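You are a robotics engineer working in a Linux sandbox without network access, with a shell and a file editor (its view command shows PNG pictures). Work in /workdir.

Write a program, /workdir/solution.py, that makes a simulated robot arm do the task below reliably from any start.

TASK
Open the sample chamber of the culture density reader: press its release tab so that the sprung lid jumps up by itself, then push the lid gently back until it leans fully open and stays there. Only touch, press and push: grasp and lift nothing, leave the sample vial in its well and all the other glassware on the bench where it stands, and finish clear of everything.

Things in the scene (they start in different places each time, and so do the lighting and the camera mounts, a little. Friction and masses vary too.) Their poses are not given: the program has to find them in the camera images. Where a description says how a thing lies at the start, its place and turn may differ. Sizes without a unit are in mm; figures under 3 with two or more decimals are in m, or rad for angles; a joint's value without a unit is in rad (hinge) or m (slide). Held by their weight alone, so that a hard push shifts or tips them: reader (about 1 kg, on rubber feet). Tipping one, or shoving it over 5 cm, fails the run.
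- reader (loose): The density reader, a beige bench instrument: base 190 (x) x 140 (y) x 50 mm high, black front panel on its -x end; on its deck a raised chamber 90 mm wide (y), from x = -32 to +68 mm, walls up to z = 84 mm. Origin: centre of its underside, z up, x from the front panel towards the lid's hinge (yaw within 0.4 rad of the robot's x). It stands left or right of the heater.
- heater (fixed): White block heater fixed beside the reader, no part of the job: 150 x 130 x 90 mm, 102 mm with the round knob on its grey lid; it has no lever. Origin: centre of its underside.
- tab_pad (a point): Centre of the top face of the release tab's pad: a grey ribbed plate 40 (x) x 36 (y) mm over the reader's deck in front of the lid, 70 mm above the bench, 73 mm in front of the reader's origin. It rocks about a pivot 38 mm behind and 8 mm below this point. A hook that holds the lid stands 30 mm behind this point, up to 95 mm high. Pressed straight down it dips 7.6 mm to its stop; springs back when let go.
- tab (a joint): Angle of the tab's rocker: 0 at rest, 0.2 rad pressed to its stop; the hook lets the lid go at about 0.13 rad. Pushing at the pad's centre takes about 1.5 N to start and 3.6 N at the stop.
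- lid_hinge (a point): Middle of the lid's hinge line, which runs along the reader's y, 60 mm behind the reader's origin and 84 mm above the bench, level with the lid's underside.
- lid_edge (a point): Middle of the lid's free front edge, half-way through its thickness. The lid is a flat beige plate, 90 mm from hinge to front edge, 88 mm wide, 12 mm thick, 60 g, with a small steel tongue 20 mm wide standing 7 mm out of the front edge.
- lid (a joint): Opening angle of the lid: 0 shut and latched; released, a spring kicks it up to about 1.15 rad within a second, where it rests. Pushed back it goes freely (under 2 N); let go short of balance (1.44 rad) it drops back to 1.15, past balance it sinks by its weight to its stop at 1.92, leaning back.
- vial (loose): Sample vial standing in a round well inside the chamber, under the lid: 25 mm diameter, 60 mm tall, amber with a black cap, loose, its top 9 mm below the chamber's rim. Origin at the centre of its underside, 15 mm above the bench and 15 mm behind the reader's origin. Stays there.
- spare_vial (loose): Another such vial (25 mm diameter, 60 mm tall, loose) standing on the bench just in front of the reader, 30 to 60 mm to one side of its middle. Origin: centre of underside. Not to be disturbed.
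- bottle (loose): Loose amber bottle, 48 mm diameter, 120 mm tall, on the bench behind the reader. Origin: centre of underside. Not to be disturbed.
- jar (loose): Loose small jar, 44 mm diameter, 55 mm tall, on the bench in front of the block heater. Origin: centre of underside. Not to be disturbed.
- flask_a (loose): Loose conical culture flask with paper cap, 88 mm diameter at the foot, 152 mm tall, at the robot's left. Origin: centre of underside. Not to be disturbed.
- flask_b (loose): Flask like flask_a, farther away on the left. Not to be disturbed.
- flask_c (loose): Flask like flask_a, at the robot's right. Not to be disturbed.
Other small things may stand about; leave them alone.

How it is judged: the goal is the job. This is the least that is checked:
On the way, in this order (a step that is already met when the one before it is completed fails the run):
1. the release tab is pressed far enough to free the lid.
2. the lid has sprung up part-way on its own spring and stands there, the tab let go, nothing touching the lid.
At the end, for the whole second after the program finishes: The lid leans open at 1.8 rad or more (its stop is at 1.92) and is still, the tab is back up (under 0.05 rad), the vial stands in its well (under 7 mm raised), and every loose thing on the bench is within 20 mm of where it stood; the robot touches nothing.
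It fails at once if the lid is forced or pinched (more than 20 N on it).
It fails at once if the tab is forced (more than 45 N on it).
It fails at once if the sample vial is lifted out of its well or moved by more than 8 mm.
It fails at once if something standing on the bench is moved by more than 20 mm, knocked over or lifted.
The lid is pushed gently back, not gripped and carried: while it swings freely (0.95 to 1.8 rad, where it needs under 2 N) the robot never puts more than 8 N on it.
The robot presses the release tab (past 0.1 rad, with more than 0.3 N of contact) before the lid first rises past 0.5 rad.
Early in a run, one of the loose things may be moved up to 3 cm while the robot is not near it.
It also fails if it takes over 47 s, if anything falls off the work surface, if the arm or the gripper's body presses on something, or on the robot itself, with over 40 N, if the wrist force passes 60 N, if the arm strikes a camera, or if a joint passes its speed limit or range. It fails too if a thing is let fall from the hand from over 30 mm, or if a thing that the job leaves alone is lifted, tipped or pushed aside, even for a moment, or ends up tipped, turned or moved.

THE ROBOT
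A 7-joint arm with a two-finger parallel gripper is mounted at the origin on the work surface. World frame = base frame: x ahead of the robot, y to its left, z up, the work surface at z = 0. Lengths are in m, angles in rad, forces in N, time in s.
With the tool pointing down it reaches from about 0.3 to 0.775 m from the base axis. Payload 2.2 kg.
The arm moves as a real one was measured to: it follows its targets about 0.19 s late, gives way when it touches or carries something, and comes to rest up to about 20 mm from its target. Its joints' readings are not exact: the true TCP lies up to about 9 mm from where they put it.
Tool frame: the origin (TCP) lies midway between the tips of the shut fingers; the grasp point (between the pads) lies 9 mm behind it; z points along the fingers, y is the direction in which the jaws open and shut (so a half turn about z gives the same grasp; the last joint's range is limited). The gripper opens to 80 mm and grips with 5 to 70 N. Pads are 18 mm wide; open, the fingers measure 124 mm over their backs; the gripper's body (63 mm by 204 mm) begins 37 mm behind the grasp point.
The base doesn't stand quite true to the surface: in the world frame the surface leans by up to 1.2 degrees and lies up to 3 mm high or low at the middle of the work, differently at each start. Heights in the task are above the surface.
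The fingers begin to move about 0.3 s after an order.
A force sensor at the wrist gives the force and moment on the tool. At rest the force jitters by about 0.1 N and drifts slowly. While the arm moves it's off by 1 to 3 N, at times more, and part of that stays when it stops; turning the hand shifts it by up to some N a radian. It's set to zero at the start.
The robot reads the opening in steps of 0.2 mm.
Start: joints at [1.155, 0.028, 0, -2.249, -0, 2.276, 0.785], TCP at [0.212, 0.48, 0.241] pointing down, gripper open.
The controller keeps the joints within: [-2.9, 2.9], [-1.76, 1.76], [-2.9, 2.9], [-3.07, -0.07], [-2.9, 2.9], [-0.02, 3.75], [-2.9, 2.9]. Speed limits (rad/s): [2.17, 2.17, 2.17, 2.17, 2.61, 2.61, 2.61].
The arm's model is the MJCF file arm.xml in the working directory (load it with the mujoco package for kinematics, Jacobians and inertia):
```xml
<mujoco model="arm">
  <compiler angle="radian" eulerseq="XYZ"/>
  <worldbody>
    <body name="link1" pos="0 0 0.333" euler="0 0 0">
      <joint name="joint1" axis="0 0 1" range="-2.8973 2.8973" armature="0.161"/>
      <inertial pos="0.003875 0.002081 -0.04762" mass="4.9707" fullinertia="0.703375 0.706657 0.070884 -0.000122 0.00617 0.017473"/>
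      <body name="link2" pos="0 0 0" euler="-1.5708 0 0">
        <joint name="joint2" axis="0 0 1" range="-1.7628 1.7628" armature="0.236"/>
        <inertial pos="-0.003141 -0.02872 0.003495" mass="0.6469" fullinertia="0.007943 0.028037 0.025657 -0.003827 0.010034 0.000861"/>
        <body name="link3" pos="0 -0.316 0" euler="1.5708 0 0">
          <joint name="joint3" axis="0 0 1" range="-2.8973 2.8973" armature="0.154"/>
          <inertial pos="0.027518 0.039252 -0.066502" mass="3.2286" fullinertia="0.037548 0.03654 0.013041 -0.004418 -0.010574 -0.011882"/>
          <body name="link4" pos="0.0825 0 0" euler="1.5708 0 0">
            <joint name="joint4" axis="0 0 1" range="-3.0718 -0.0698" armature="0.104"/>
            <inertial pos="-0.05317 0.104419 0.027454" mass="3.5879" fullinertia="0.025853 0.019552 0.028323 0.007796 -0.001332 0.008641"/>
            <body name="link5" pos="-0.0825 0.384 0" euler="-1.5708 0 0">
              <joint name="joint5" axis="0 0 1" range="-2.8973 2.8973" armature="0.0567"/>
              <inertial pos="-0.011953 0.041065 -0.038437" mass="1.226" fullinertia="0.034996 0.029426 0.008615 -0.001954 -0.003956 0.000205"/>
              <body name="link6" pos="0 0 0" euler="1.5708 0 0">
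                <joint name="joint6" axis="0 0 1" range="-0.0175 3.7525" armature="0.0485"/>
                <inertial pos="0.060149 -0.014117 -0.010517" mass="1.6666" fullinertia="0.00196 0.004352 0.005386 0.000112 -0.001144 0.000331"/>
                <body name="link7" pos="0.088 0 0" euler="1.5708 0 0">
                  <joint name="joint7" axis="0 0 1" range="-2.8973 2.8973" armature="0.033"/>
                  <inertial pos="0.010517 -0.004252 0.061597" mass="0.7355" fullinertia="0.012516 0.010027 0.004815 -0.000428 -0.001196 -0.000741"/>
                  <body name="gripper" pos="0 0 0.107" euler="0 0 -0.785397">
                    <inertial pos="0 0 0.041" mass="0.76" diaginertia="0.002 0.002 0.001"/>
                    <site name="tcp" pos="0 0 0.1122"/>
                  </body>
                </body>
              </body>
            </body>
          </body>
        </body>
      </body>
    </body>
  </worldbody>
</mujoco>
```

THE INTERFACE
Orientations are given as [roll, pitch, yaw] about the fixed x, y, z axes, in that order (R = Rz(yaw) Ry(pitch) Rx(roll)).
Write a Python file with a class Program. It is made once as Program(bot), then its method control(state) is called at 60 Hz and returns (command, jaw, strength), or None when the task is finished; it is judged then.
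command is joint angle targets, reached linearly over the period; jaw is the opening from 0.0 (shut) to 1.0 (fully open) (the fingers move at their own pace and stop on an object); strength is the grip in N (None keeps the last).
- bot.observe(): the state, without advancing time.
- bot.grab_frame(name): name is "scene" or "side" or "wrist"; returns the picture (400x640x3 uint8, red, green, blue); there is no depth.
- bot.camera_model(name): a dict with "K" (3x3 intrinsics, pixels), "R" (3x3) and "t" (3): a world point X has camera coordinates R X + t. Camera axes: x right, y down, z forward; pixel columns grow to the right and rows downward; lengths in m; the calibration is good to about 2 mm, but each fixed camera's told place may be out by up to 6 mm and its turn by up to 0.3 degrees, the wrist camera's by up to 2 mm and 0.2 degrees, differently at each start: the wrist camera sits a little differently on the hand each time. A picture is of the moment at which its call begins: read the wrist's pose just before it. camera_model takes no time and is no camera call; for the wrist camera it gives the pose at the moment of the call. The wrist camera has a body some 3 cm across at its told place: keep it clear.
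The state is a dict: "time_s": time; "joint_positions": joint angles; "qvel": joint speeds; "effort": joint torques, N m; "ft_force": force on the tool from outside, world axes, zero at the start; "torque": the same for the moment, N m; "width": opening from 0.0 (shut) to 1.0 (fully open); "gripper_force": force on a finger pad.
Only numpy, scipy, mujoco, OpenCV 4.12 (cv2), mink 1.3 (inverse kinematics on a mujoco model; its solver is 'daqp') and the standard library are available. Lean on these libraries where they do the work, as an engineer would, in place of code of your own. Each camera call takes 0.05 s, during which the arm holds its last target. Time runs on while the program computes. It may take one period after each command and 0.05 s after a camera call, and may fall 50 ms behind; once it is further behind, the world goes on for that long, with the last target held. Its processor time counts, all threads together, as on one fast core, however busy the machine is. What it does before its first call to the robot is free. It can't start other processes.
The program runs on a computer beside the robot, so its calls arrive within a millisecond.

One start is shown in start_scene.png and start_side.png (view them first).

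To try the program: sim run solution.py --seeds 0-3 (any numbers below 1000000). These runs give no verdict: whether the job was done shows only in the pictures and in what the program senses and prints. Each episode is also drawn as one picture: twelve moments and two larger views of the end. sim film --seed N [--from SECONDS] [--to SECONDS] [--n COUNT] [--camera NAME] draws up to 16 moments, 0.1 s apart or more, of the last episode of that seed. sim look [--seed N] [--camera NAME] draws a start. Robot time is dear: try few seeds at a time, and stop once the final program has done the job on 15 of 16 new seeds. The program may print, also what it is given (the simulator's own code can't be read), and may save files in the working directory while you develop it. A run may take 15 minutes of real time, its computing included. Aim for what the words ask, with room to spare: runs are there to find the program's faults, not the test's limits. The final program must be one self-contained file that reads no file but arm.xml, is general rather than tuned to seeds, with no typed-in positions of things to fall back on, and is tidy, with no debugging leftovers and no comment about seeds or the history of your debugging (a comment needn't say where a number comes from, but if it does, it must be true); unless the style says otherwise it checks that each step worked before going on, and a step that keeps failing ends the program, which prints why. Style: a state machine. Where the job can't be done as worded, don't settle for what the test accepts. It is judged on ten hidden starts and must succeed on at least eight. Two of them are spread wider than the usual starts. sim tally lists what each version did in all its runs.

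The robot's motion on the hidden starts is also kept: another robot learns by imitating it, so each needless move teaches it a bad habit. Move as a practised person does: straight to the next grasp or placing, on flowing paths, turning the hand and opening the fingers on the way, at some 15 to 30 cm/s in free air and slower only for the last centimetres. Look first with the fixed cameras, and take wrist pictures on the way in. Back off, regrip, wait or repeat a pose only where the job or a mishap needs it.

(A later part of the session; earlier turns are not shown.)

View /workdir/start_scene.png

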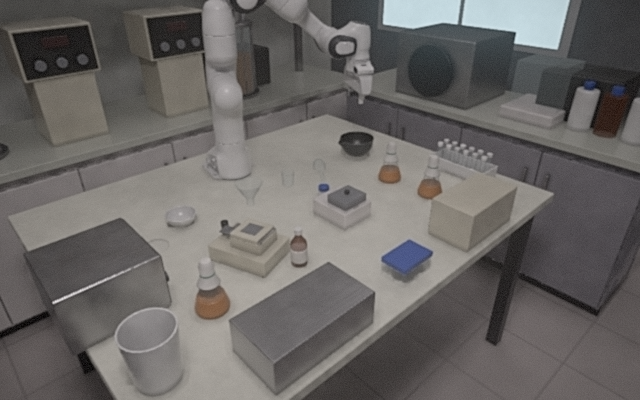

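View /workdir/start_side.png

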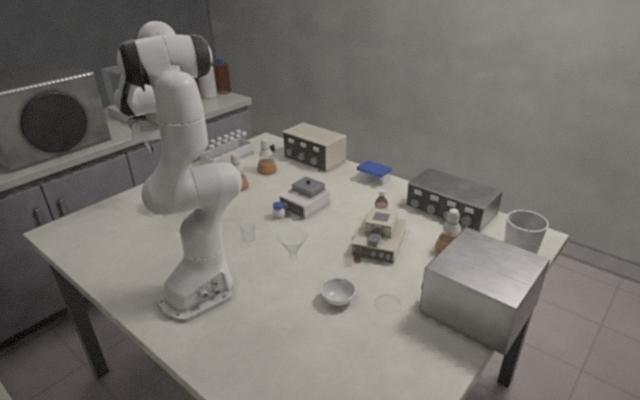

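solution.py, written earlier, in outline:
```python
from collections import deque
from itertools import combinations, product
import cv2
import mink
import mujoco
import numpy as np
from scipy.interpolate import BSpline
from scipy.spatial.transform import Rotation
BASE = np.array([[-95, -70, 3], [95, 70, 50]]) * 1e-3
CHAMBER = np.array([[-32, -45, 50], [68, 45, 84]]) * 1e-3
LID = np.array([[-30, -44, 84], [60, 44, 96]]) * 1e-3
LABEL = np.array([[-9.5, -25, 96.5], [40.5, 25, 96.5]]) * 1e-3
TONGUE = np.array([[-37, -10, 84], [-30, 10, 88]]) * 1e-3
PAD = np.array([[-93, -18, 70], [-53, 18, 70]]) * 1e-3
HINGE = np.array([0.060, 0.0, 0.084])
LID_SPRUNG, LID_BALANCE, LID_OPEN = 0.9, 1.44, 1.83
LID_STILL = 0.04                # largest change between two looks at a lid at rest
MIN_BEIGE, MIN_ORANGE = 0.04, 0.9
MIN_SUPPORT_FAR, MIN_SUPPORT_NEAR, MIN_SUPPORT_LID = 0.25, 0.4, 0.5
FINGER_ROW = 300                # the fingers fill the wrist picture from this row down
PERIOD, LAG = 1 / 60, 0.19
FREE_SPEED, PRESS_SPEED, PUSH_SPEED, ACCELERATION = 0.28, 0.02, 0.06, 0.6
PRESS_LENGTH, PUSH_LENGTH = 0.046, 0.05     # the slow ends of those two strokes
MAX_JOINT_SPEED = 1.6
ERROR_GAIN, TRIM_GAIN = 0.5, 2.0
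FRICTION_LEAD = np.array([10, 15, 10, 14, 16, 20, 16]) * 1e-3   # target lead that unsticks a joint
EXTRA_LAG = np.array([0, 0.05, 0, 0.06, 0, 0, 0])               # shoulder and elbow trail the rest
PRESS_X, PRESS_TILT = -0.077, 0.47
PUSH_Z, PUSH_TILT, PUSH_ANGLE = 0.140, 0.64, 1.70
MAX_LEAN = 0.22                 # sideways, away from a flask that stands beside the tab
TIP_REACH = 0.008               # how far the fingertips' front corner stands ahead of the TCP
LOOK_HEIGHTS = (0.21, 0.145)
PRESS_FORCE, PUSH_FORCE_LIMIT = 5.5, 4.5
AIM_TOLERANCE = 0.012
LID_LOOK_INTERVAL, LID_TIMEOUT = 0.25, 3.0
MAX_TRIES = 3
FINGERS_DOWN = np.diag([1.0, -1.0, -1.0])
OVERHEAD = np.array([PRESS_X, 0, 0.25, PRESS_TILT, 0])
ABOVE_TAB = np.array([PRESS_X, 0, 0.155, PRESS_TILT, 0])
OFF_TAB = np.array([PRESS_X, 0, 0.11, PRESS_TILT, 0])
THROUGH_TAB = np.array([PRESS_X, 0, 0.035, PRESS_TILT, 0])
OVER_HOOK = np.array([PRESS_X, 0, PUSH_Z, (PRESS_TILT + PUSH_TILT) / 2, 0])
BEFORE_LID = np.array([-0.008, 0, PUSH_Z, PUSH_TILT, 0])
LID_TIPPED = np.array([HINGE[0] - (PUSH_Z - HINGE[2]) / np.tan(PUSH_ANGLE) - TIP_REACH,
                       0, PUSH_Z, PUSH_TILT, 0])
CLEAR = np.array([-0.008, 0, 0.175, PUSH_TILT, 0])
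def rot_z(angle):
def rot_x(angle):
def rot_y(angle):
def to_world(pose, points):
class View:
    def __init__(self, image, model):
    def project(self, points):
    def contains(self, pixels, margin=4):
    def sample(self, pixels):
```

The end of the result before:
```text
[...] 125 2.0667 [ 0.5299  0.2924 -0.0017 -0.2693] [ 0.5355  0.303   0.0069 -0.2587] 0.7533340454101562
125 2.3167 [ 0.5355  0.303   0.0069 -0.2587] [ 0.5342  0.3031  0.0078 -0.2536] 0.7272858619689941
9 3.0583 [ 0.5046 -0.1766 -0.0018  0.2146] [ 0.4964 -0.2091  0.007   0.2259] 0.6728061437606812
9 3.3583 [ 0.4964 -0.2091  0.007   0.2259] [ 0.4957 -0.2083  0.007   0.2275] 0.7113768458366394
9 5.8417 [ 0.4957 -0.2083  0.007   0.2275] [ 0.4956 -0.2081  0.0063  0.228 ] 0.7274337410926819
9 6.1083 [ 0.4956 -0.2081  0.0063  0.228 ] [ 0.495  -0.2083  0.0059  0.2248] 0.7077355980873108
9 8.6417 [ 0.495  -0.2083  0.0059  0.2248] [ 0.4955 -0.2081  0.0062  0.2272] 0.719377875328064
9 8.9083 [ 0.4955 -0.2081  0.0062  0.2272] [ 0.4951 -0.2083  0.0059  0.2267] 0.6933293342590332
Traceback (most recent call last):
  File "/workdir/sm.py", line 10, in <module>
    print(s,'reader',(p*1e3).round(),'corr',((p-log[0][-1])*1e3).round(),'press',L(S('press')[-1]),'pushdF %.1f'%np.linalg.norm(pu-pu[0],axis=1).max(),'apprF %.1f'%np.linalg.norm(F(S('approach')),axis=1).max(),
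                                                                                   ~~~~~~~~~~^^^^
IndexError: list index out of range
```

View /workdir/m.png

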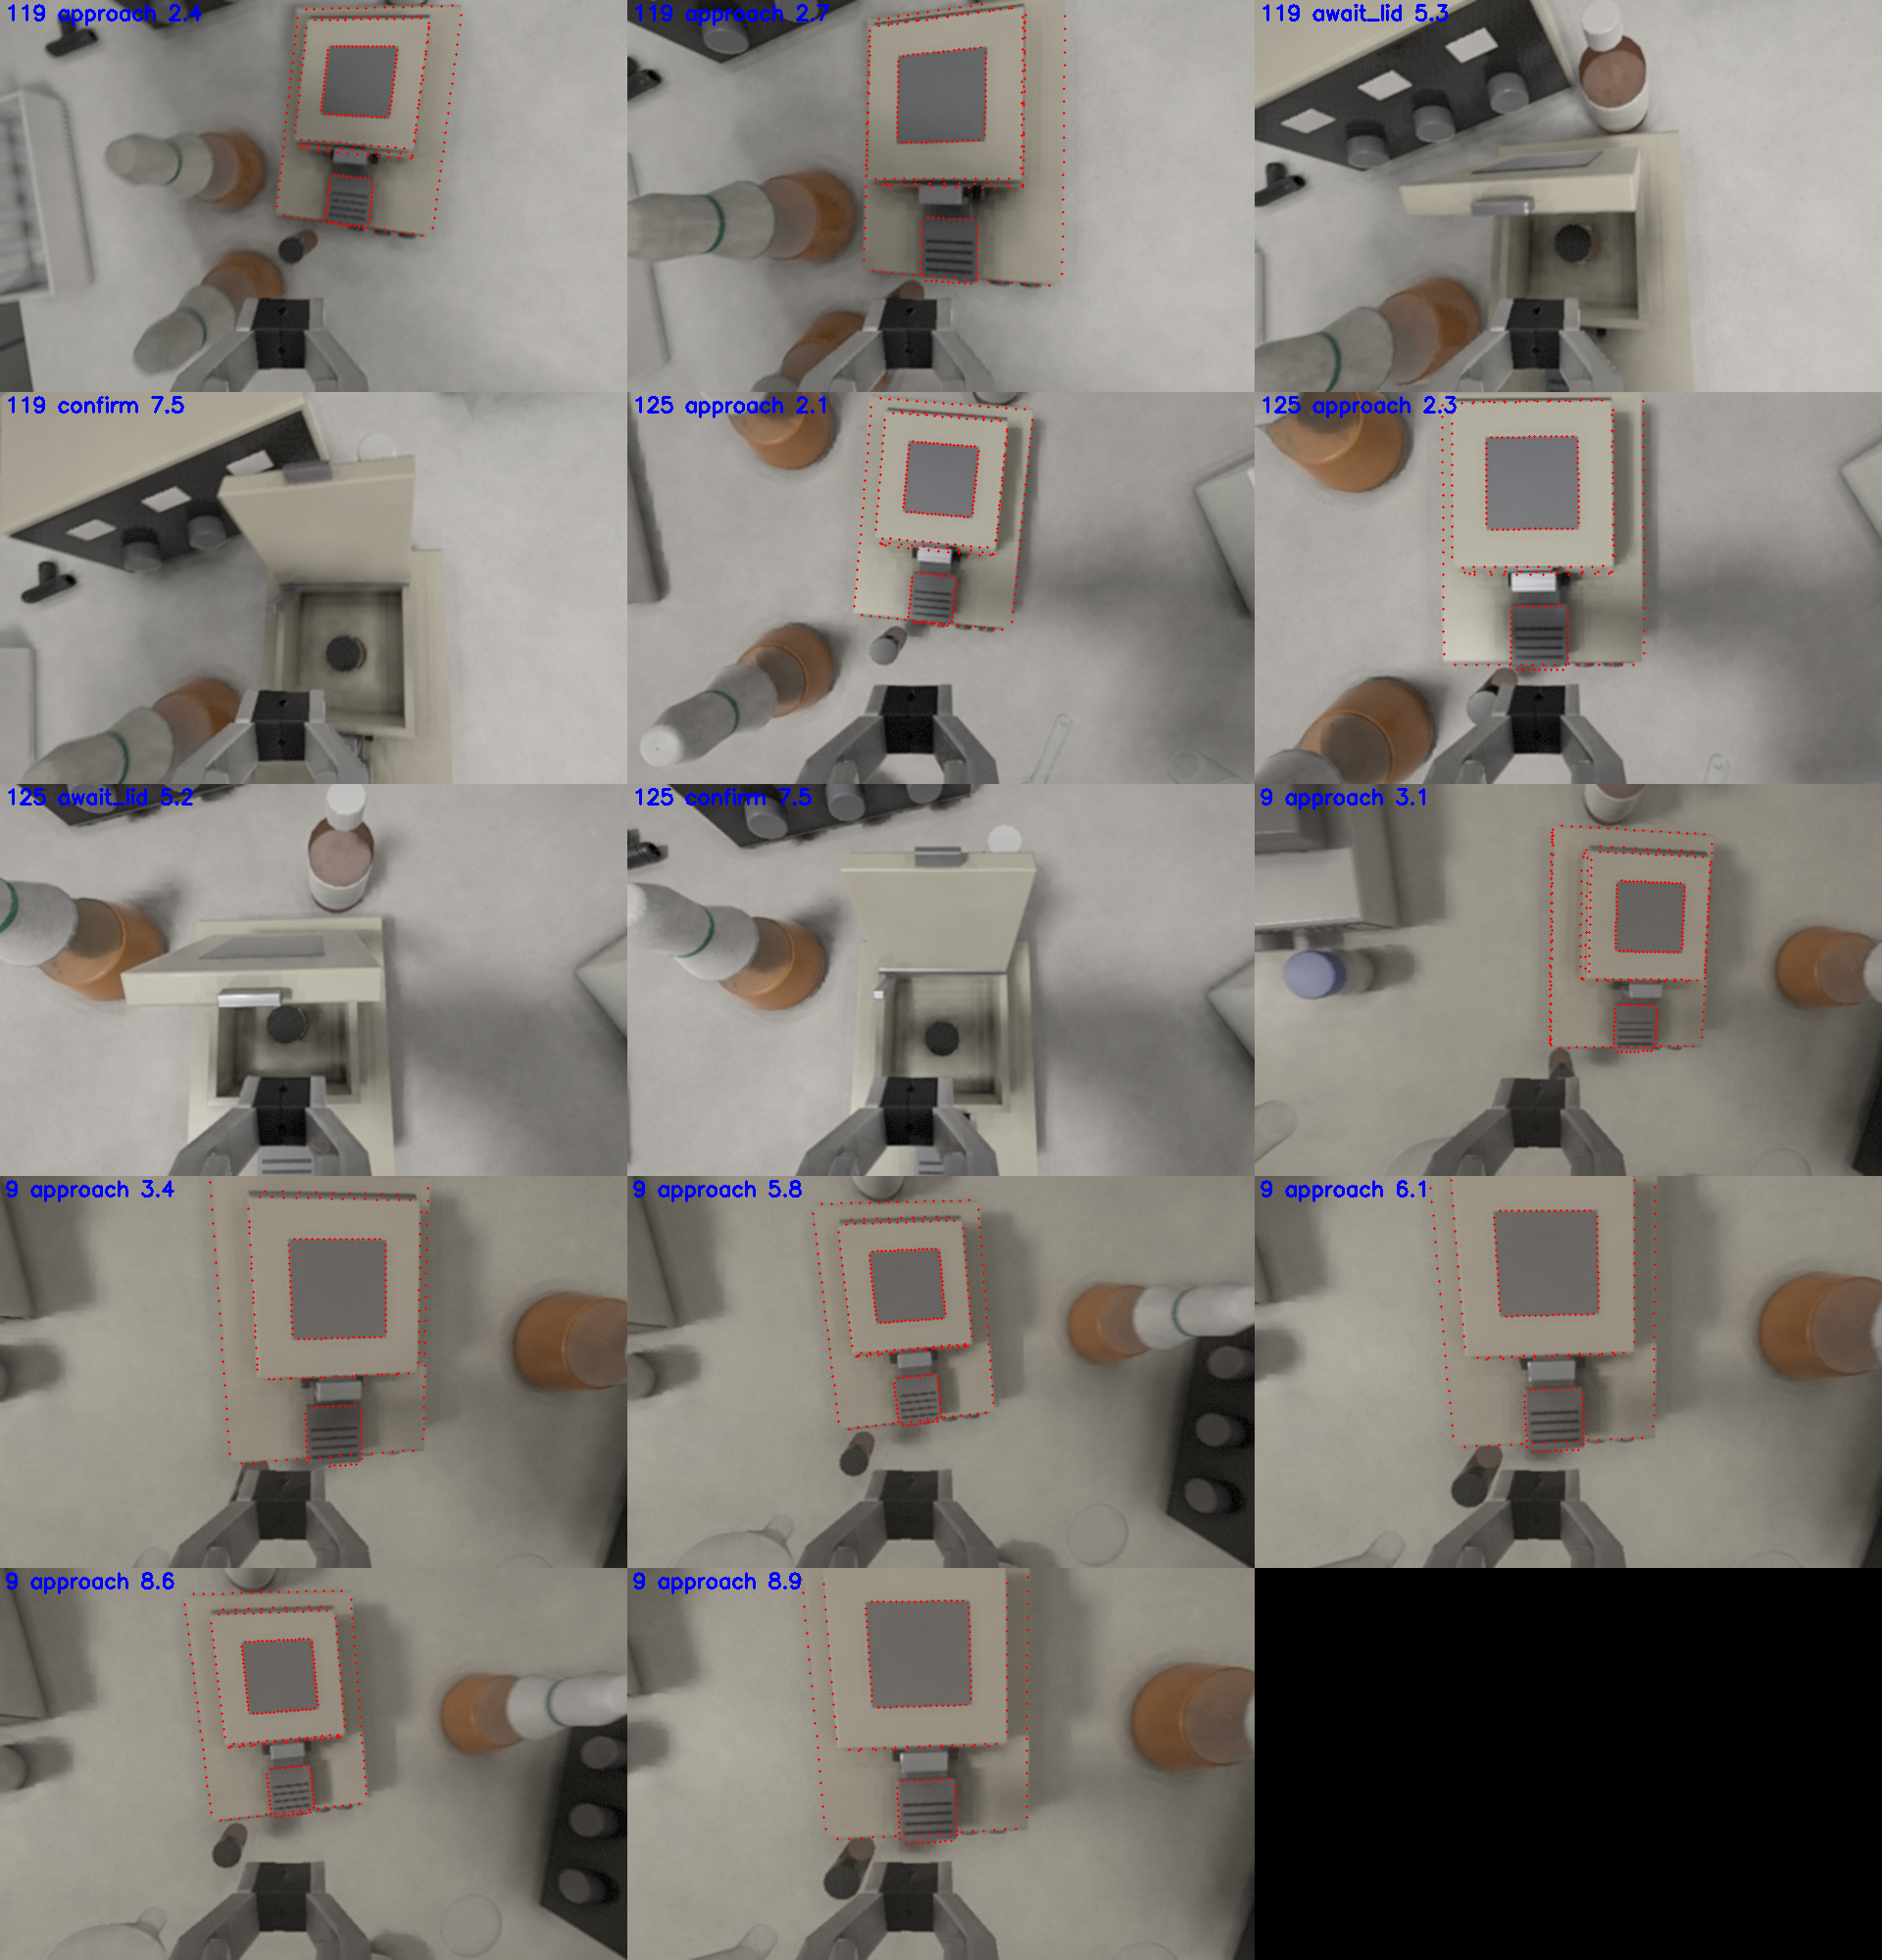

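```bash
cd /workdir; cat > t8.py <<'E'
from solution import *
import pickle
np.set_printoptions(precision=0,suppress=True,linewidth=220)
log,_=pickle.load(open('data/r9.pkl','rb'));a=Arm();p=log[-1][-1]
L=lambda q:(a.tool_pose(q).translation()-p[:3])@rot_z(p[3])*1e3
for n,st,q,tr,w,r in log[::6]:
    if 1.5<st['time_s']<7.2: print('%.2f'%st['time_s'],n[:4],'q',q*1e3,'off',tr*1e3,'plan',L(q),'is',L(st['joint_positions']))
I=[cv2.resize(pickle.load(open(f'data/s{i}.pkl','rb'))['wrist'][0][...,::-1],None,fx=.6,fy=.6) for i in range(12)]
cv2.imwrite('m.png',np.vstack([np.hstack(I[i:i+4]) for i in range(0,12,4)]))
E
python t8.py
```

View /workdir/m.png

```text
1.56 appr q [  512.  -561.     4. -2866.     8.  2431.   568.] off [-19. -60.   4. -45.  15.  25. -16.] plan [-94. 416. 236.] is [-97. 465. 234.]
1.66 appr q [  442.  -586.    -3. -2890.    12.  2443.   525.] off [-19. -57.   4. -41.  18.  24. -17.] plan [-92. 390. 236.] is [-95. 439. 235.]
1.76 appr q [  370.  -604.   -11. -2907.    17.  2458.   479.] off [-18. -53.   4. -38.  21.  24. -19.] plan [-89. 363. 236.] is [-94. 413. 235.]
1.86 appr q [  298.  -614.   -20. -2920.    24.  2476.   430.] off [-18. -48.   4. -34.  22.  23. -20.] plan [-87. 336. 235.] is [-92. 387. 236.]
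1.96 appr q [  227.  -614.   -29. -2927.    33.  2498.   380.] off [-18. -27.   4. -29.  22.  22. -21.] plan [-85. 309. 235.] is [-90. 360. 236.]
2.06 appr q [  158.  -605.   -39. -2928.    44.  2523.   330.] off [-18.  -9.   4. -17.  23.  22. -22.] plan [-82. 283. 234.] is [-88. 333. 235.]
2.16 appr q [   92.  -586.   -50. -2925.    57.  2553.   279.] off [-18.  -1.   4.   2.  23.  22. -22.] plan [-80. 256. 233.] is [-87. 307. 233.]
2.26 appr q [   30.  -559.   -62. -2916.    73.  2586.   229.] off [-17.   6.   4.  11.  23.  22. -23.] plan [-78. 230. 232.] is [-84. 280. 234.]
2.36 appr q [  -27.  -524.   -73. -2902.    92.  2623.   181.] off [-17.  13.   3.  16.  22.  20. -24.] plan [-76. 203. 230.] is [-81. 253. 236.]
2.46 appr q [  -79.  -482.   -84. -2884.   115.  2661.   134.] off [-16.  21.   3.  21.  22.  19. -24.] plan [-73. 177. 227.] is [-78. 227. 236.]
2.56 appr q [ -126.  -432.   -93. -2862.   141.  2702.    88.] off [-16.  30.   3.  26.  22.  18. -24.] plan [-71. 150. 224.] is [-77. 200. 235.]
2.66 appr q [ -171.  -375.   -97. -2835.   172.  2744.    45.] off [-15.  38.   4.  31.  22.  18. -25.] plan [-69. 124. 219.] is [-75. 174. 232.]
2.76 appr q [ -217.  -310.   -93. -2803.   208.  2787.     3.] off [-14.  46.  18.  35.  22.  17. -25.] plan [-67.  99. 212.] is [-72. 147. 227.]
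2.86 appr q [ -273.  -233.   -70. -2769.   247.  2832.   -34.] off [-13.  55.  21.  39.  22.  17. -25.] plan [-64.  75. 201.] is [-70. 122. 221.]
2.96 appr q [ -350.  -146.   -15. -2735.   282.  2882.   -63.] off [-13.  62.  21.  39.  22.  16. -24.] plan [-63.  55. 183.] is [-67.  99. 213.]
3.06 appr q [ -461.   -64.    78. -2709.   293.  2935.   -77.] off [-14.  62.  21.  37.  14.  17. -22.] plan [-63.  38. 164.] is [-64.  76. 201.]
3.21 appr q [ -616.     6.   189. -2680.   284.  2963.  -111.] off [-17.  59.  23.  38.  -4.  18. -24.] plan [-70.  18. 147.] is [-63.  50. 172.]
3.31 appr q [ -776.    68.   323. -2666.   253.  3007.  -115.] off [-19.  53.  24.  30.  -6.  18.  -8.] plan [-73.   8. 130.] is [-63.  37. 154.]
3.46 appr q [ -936.   128.   456. -2671.   165.  3082.   -68.] off [-22.  47.  24.  -2.  -7.  16.   4.] plan [-75.   4. 115.] is [-66.  19. 130.]
3.56 appr q [-1093.   194.   568. -2687.    16.  3183.    20.] off [-29.  47.  29. -15.  -8.  17.   7.] plan [-75.   2. 103.] is [-74.  11. 116.]
3.66 appr q [-1226.   267.   640. -2696.  -144.  3270.   100.] off [-29.  45.  29. -11.  -7.  17.   8.] plan [-76.   1.  94.] is [-80.   8. 102.]
3.76 appr q [-1345.   344.   690. -2690.  -304.  3321.   168.] off [-30.  43.  31.  18.  -7.  19.  11.] plan [-76.   0.  86.] is [-81.   9.  91.]
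3.86 appr q [-1400.   384.   711. -2680.  -386.  3325.   203.] off [-33.  24.  32.  27.  -9.   4.  14.] plan [-76.   0.  82.] is [-77.   9.  87.]
3.96 appr q [-1409.   397.   712. -2675.  -405.  3324.   210.] off [-35.  13.  23.  25. -12.  -0.  11.] plan [-76.   0.  80.] is [-74.   2.  87.]
4.06 appr q [-1407.   405.   707. -2672.  -408.  3325.   208.] off [-24.  11.  15.  21. -10.   8.  -5.] plan [-76.   0.  78.] is [-78.  -8.  84.]
4.16 appr q [-1402.   412.   701. -2669.  -407.  3326.   203.] off [-15.   9.  13.  18.   1.  14.  -7.] plan [-76.  -0.  76.] is [-82. -14.  81.]
4.26 back q [-1405.   400.   707. -2674.  -406.  3326.   209.] off [-21. -27.  26.  -8.  -1.   8.  19.] plan [-76.  -0.  79.] is [-79. -11.  78.]
4.36 back q [-1423.   369.   730. -2685.  -411.  3324.   229.] off [-20. -44.  28. -19. -12.  -2.  28.] plan [-76.  -0.  88.] is [-75.  -5.  78.]
4.46 back q [-1454.   315.   770. -2704.  -425.  3325.   269.] off [-18. -59.  25. -26. -15.  13.  31.] plan [-76.  -0. 103.] is [-71.  -1.  80.]
4.56 back q [-1487.   236.   813. -2731.  -456.  3343.   339.] off [-17. -76.  23. -34. -15.  26.  34.] plan [-76.  -0. 123.] is [-70.  -0.  87.]
4.66 back q [-1469.   127.   798. -2763.  -526.  3398.   458.] off [ -4. -96.  11. -41. -14.  26.  36.] plan [-76.  -0. 150.] is [-68.  -2. 104.]
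4.76 back q [-1342.    22.   658. -2785.  -632.  3453.   605.] off [   0. -101.    7.  -39.  -12.   22.   40.] plan [-76.  -0. 177.] is [-68.  -5. 127.]
4.86 back q [-1193.   -62.   498. -2797.  -710.  3470.   711.] off [   0. -100.    9.  -38.   -9.   17.   43.] plan [-76.  -0. 203.] is [-72.  -5. 151.]
4.96 back q [-1037.  -125.   339. -2803.  -752.  3455.   773.] off [  6. -98.   6. -37.  -7. -15.  49.] plan [-76.  -0. 224.] is [-76.  -4. 175.]
5.06 back q [ -877.  -177.   199. -2811.  -721.  3401.   765.] off [ 15. -92.  -2. -39.  16. -19.  33.] plan [-76.   0. 239.] is [-78.  -2. 201.]
5.16 back q [ -717.  -222.    85. -2815.  -605.  3301.   682.] off [ 21. -87.  -9. -30.  20. -20.  25.] plan [-76.   0. 247.] is [-77.  -0. 229.]
5.26 back q [ -575.  -253.    -3. -2803.  -446.  3177.   554.] off [ 25. -75. -13.  -2.  17. -20.  24.] plan [-76.   0. 250.] is [-77.  -0. 249.]
5.36 appr q [ -470.  -264.   -68. -2777.  -286.  3061.   414.] off [ 28. -56. -16.  11.  16. -20.  20.] plan [-76.   0. 249.] is [-77.  -3. 262.]
5.46 appr q [ -398.  -251.  -114. -2742.  -126.  2962.   263.] off [ 31. -16. -18.  17.  17. -21.  14.] plan [-76.   0. 242.] is [-75.  -3. 268.]
5.56 appr q [ -366.  -213.  -132. -2706.    34.  2891.   105.] off [ 33.   8. -18.  18.  17. -22.   8.] plan [-76.   0. 228.] is [-75.   1. 263.]
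5.66 appr q [ -391.  -148.   -96. -2675.   194.  2855.   -54.] off [ 17.  29.  -3.  18.  17. -21.   4.] plan [-76.   0. 206.] is [-77.   6. 248.]
5.76 appr q [ -514.   -67.    37. -2647.   338.  2848.  -197.] off [ 12.  41.  -2.  20.  16. -14.  -0.] plan [-76.  -0. 178.] is [-79.   9. 228.]
5.91 appr q [ -656.    -2.   185. -2632.   392.  2869.  -257.] off [ 9. 43. -1. 19. 17. 13. -4.] plan [-76.  -0. 155.] is [-81.   8. 190.]
6.01 appr q [ -788.    59.   318. -2629.   380.  2917.  -258.] off [-1. 44.  8. 10. -1. 16.  7.] plan [-76.  -0. 135.] is [-78.   6. 165.]
6.11 appr q [ -924.   116.   448. -2637.   308.  2991.  -209.] off [ -8.  40.  13. -13.  -6.  16.  14.] plan [-76.  -0. 119.] is [-76.   5. 143.]
6.26 appr q [-1076.   177.   573. -2661.   164.  3098.  -107.] off [-12.  37.  16. -24.  -8.  16.  14.] plan [-76.   0. 105.] is [-78.   9. 114.]
6.36 appr q [-1201.   242.   652. -2681.     4.  3199.    -9.] off [-16.  34.  19. -22. -10.  17.  16.] plan [-77.   0.  95.] is [-81.   9. 101.]
6.46 appr q [-1308.   313.   699. -2689.  -156.  3277.    72.] off [-19.  32.  21. -13.  -9.  17.  18.] plan [-77.   0.  87.] is [-81.   9.  92.]
6.56 appr q [-1394.   377.   724. -2684.  -312.  3317.   148.] off [-24.  26.  25.  17. -10.  19.  19.] plan [-77.   0.  82.] is [-80.  10.  87.]
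6.66 appr q [-1415.   398.   722. -2677.  -379.  3322.   188.] off [-28.   9.  13.  25. -12.  18.  19.] plan [-77.   0.  79.] is [-77.   6.  86.]
6.76 appr q [-1411.   406.   711. -2673.  -398.  3325.   199.] off [-16.   6.   9.  23. -15.  18.  18.] plan [-77.   0.  77.] is [-77.  -5.  87.]
6.86 appr q [-1403.   413.   701. -2671.  -403.  3328.   201.] off [-11.   6.   8.  20. -16.  17.  12.] plan [-77.   0.  75.] is [-81. -14.  84.]
6.96 appr q [-1395.   419.   692. -2668.  -403.  3330.   199.] off [-5.  4.  7. 17. -7. 16.  3.] plan [-77.   0.  73.] is [-80. -13.  79.]
7.06 back q [-1397.   407.   697. -2673.  -404.  3331.   205.] off [-12. -31.  19.  -8.  -7.   6.  26.] plan [-77.   0.  76.] is [-76.  -6.  76.]
7.16 back q [-1414.   376.   720. -2684.  -410.  3328.   226.] off [-13. -48.  20. -19. -15.  -8.  34.] plan [-77.   0.  85.] is [-72.  -1.  76.]
```

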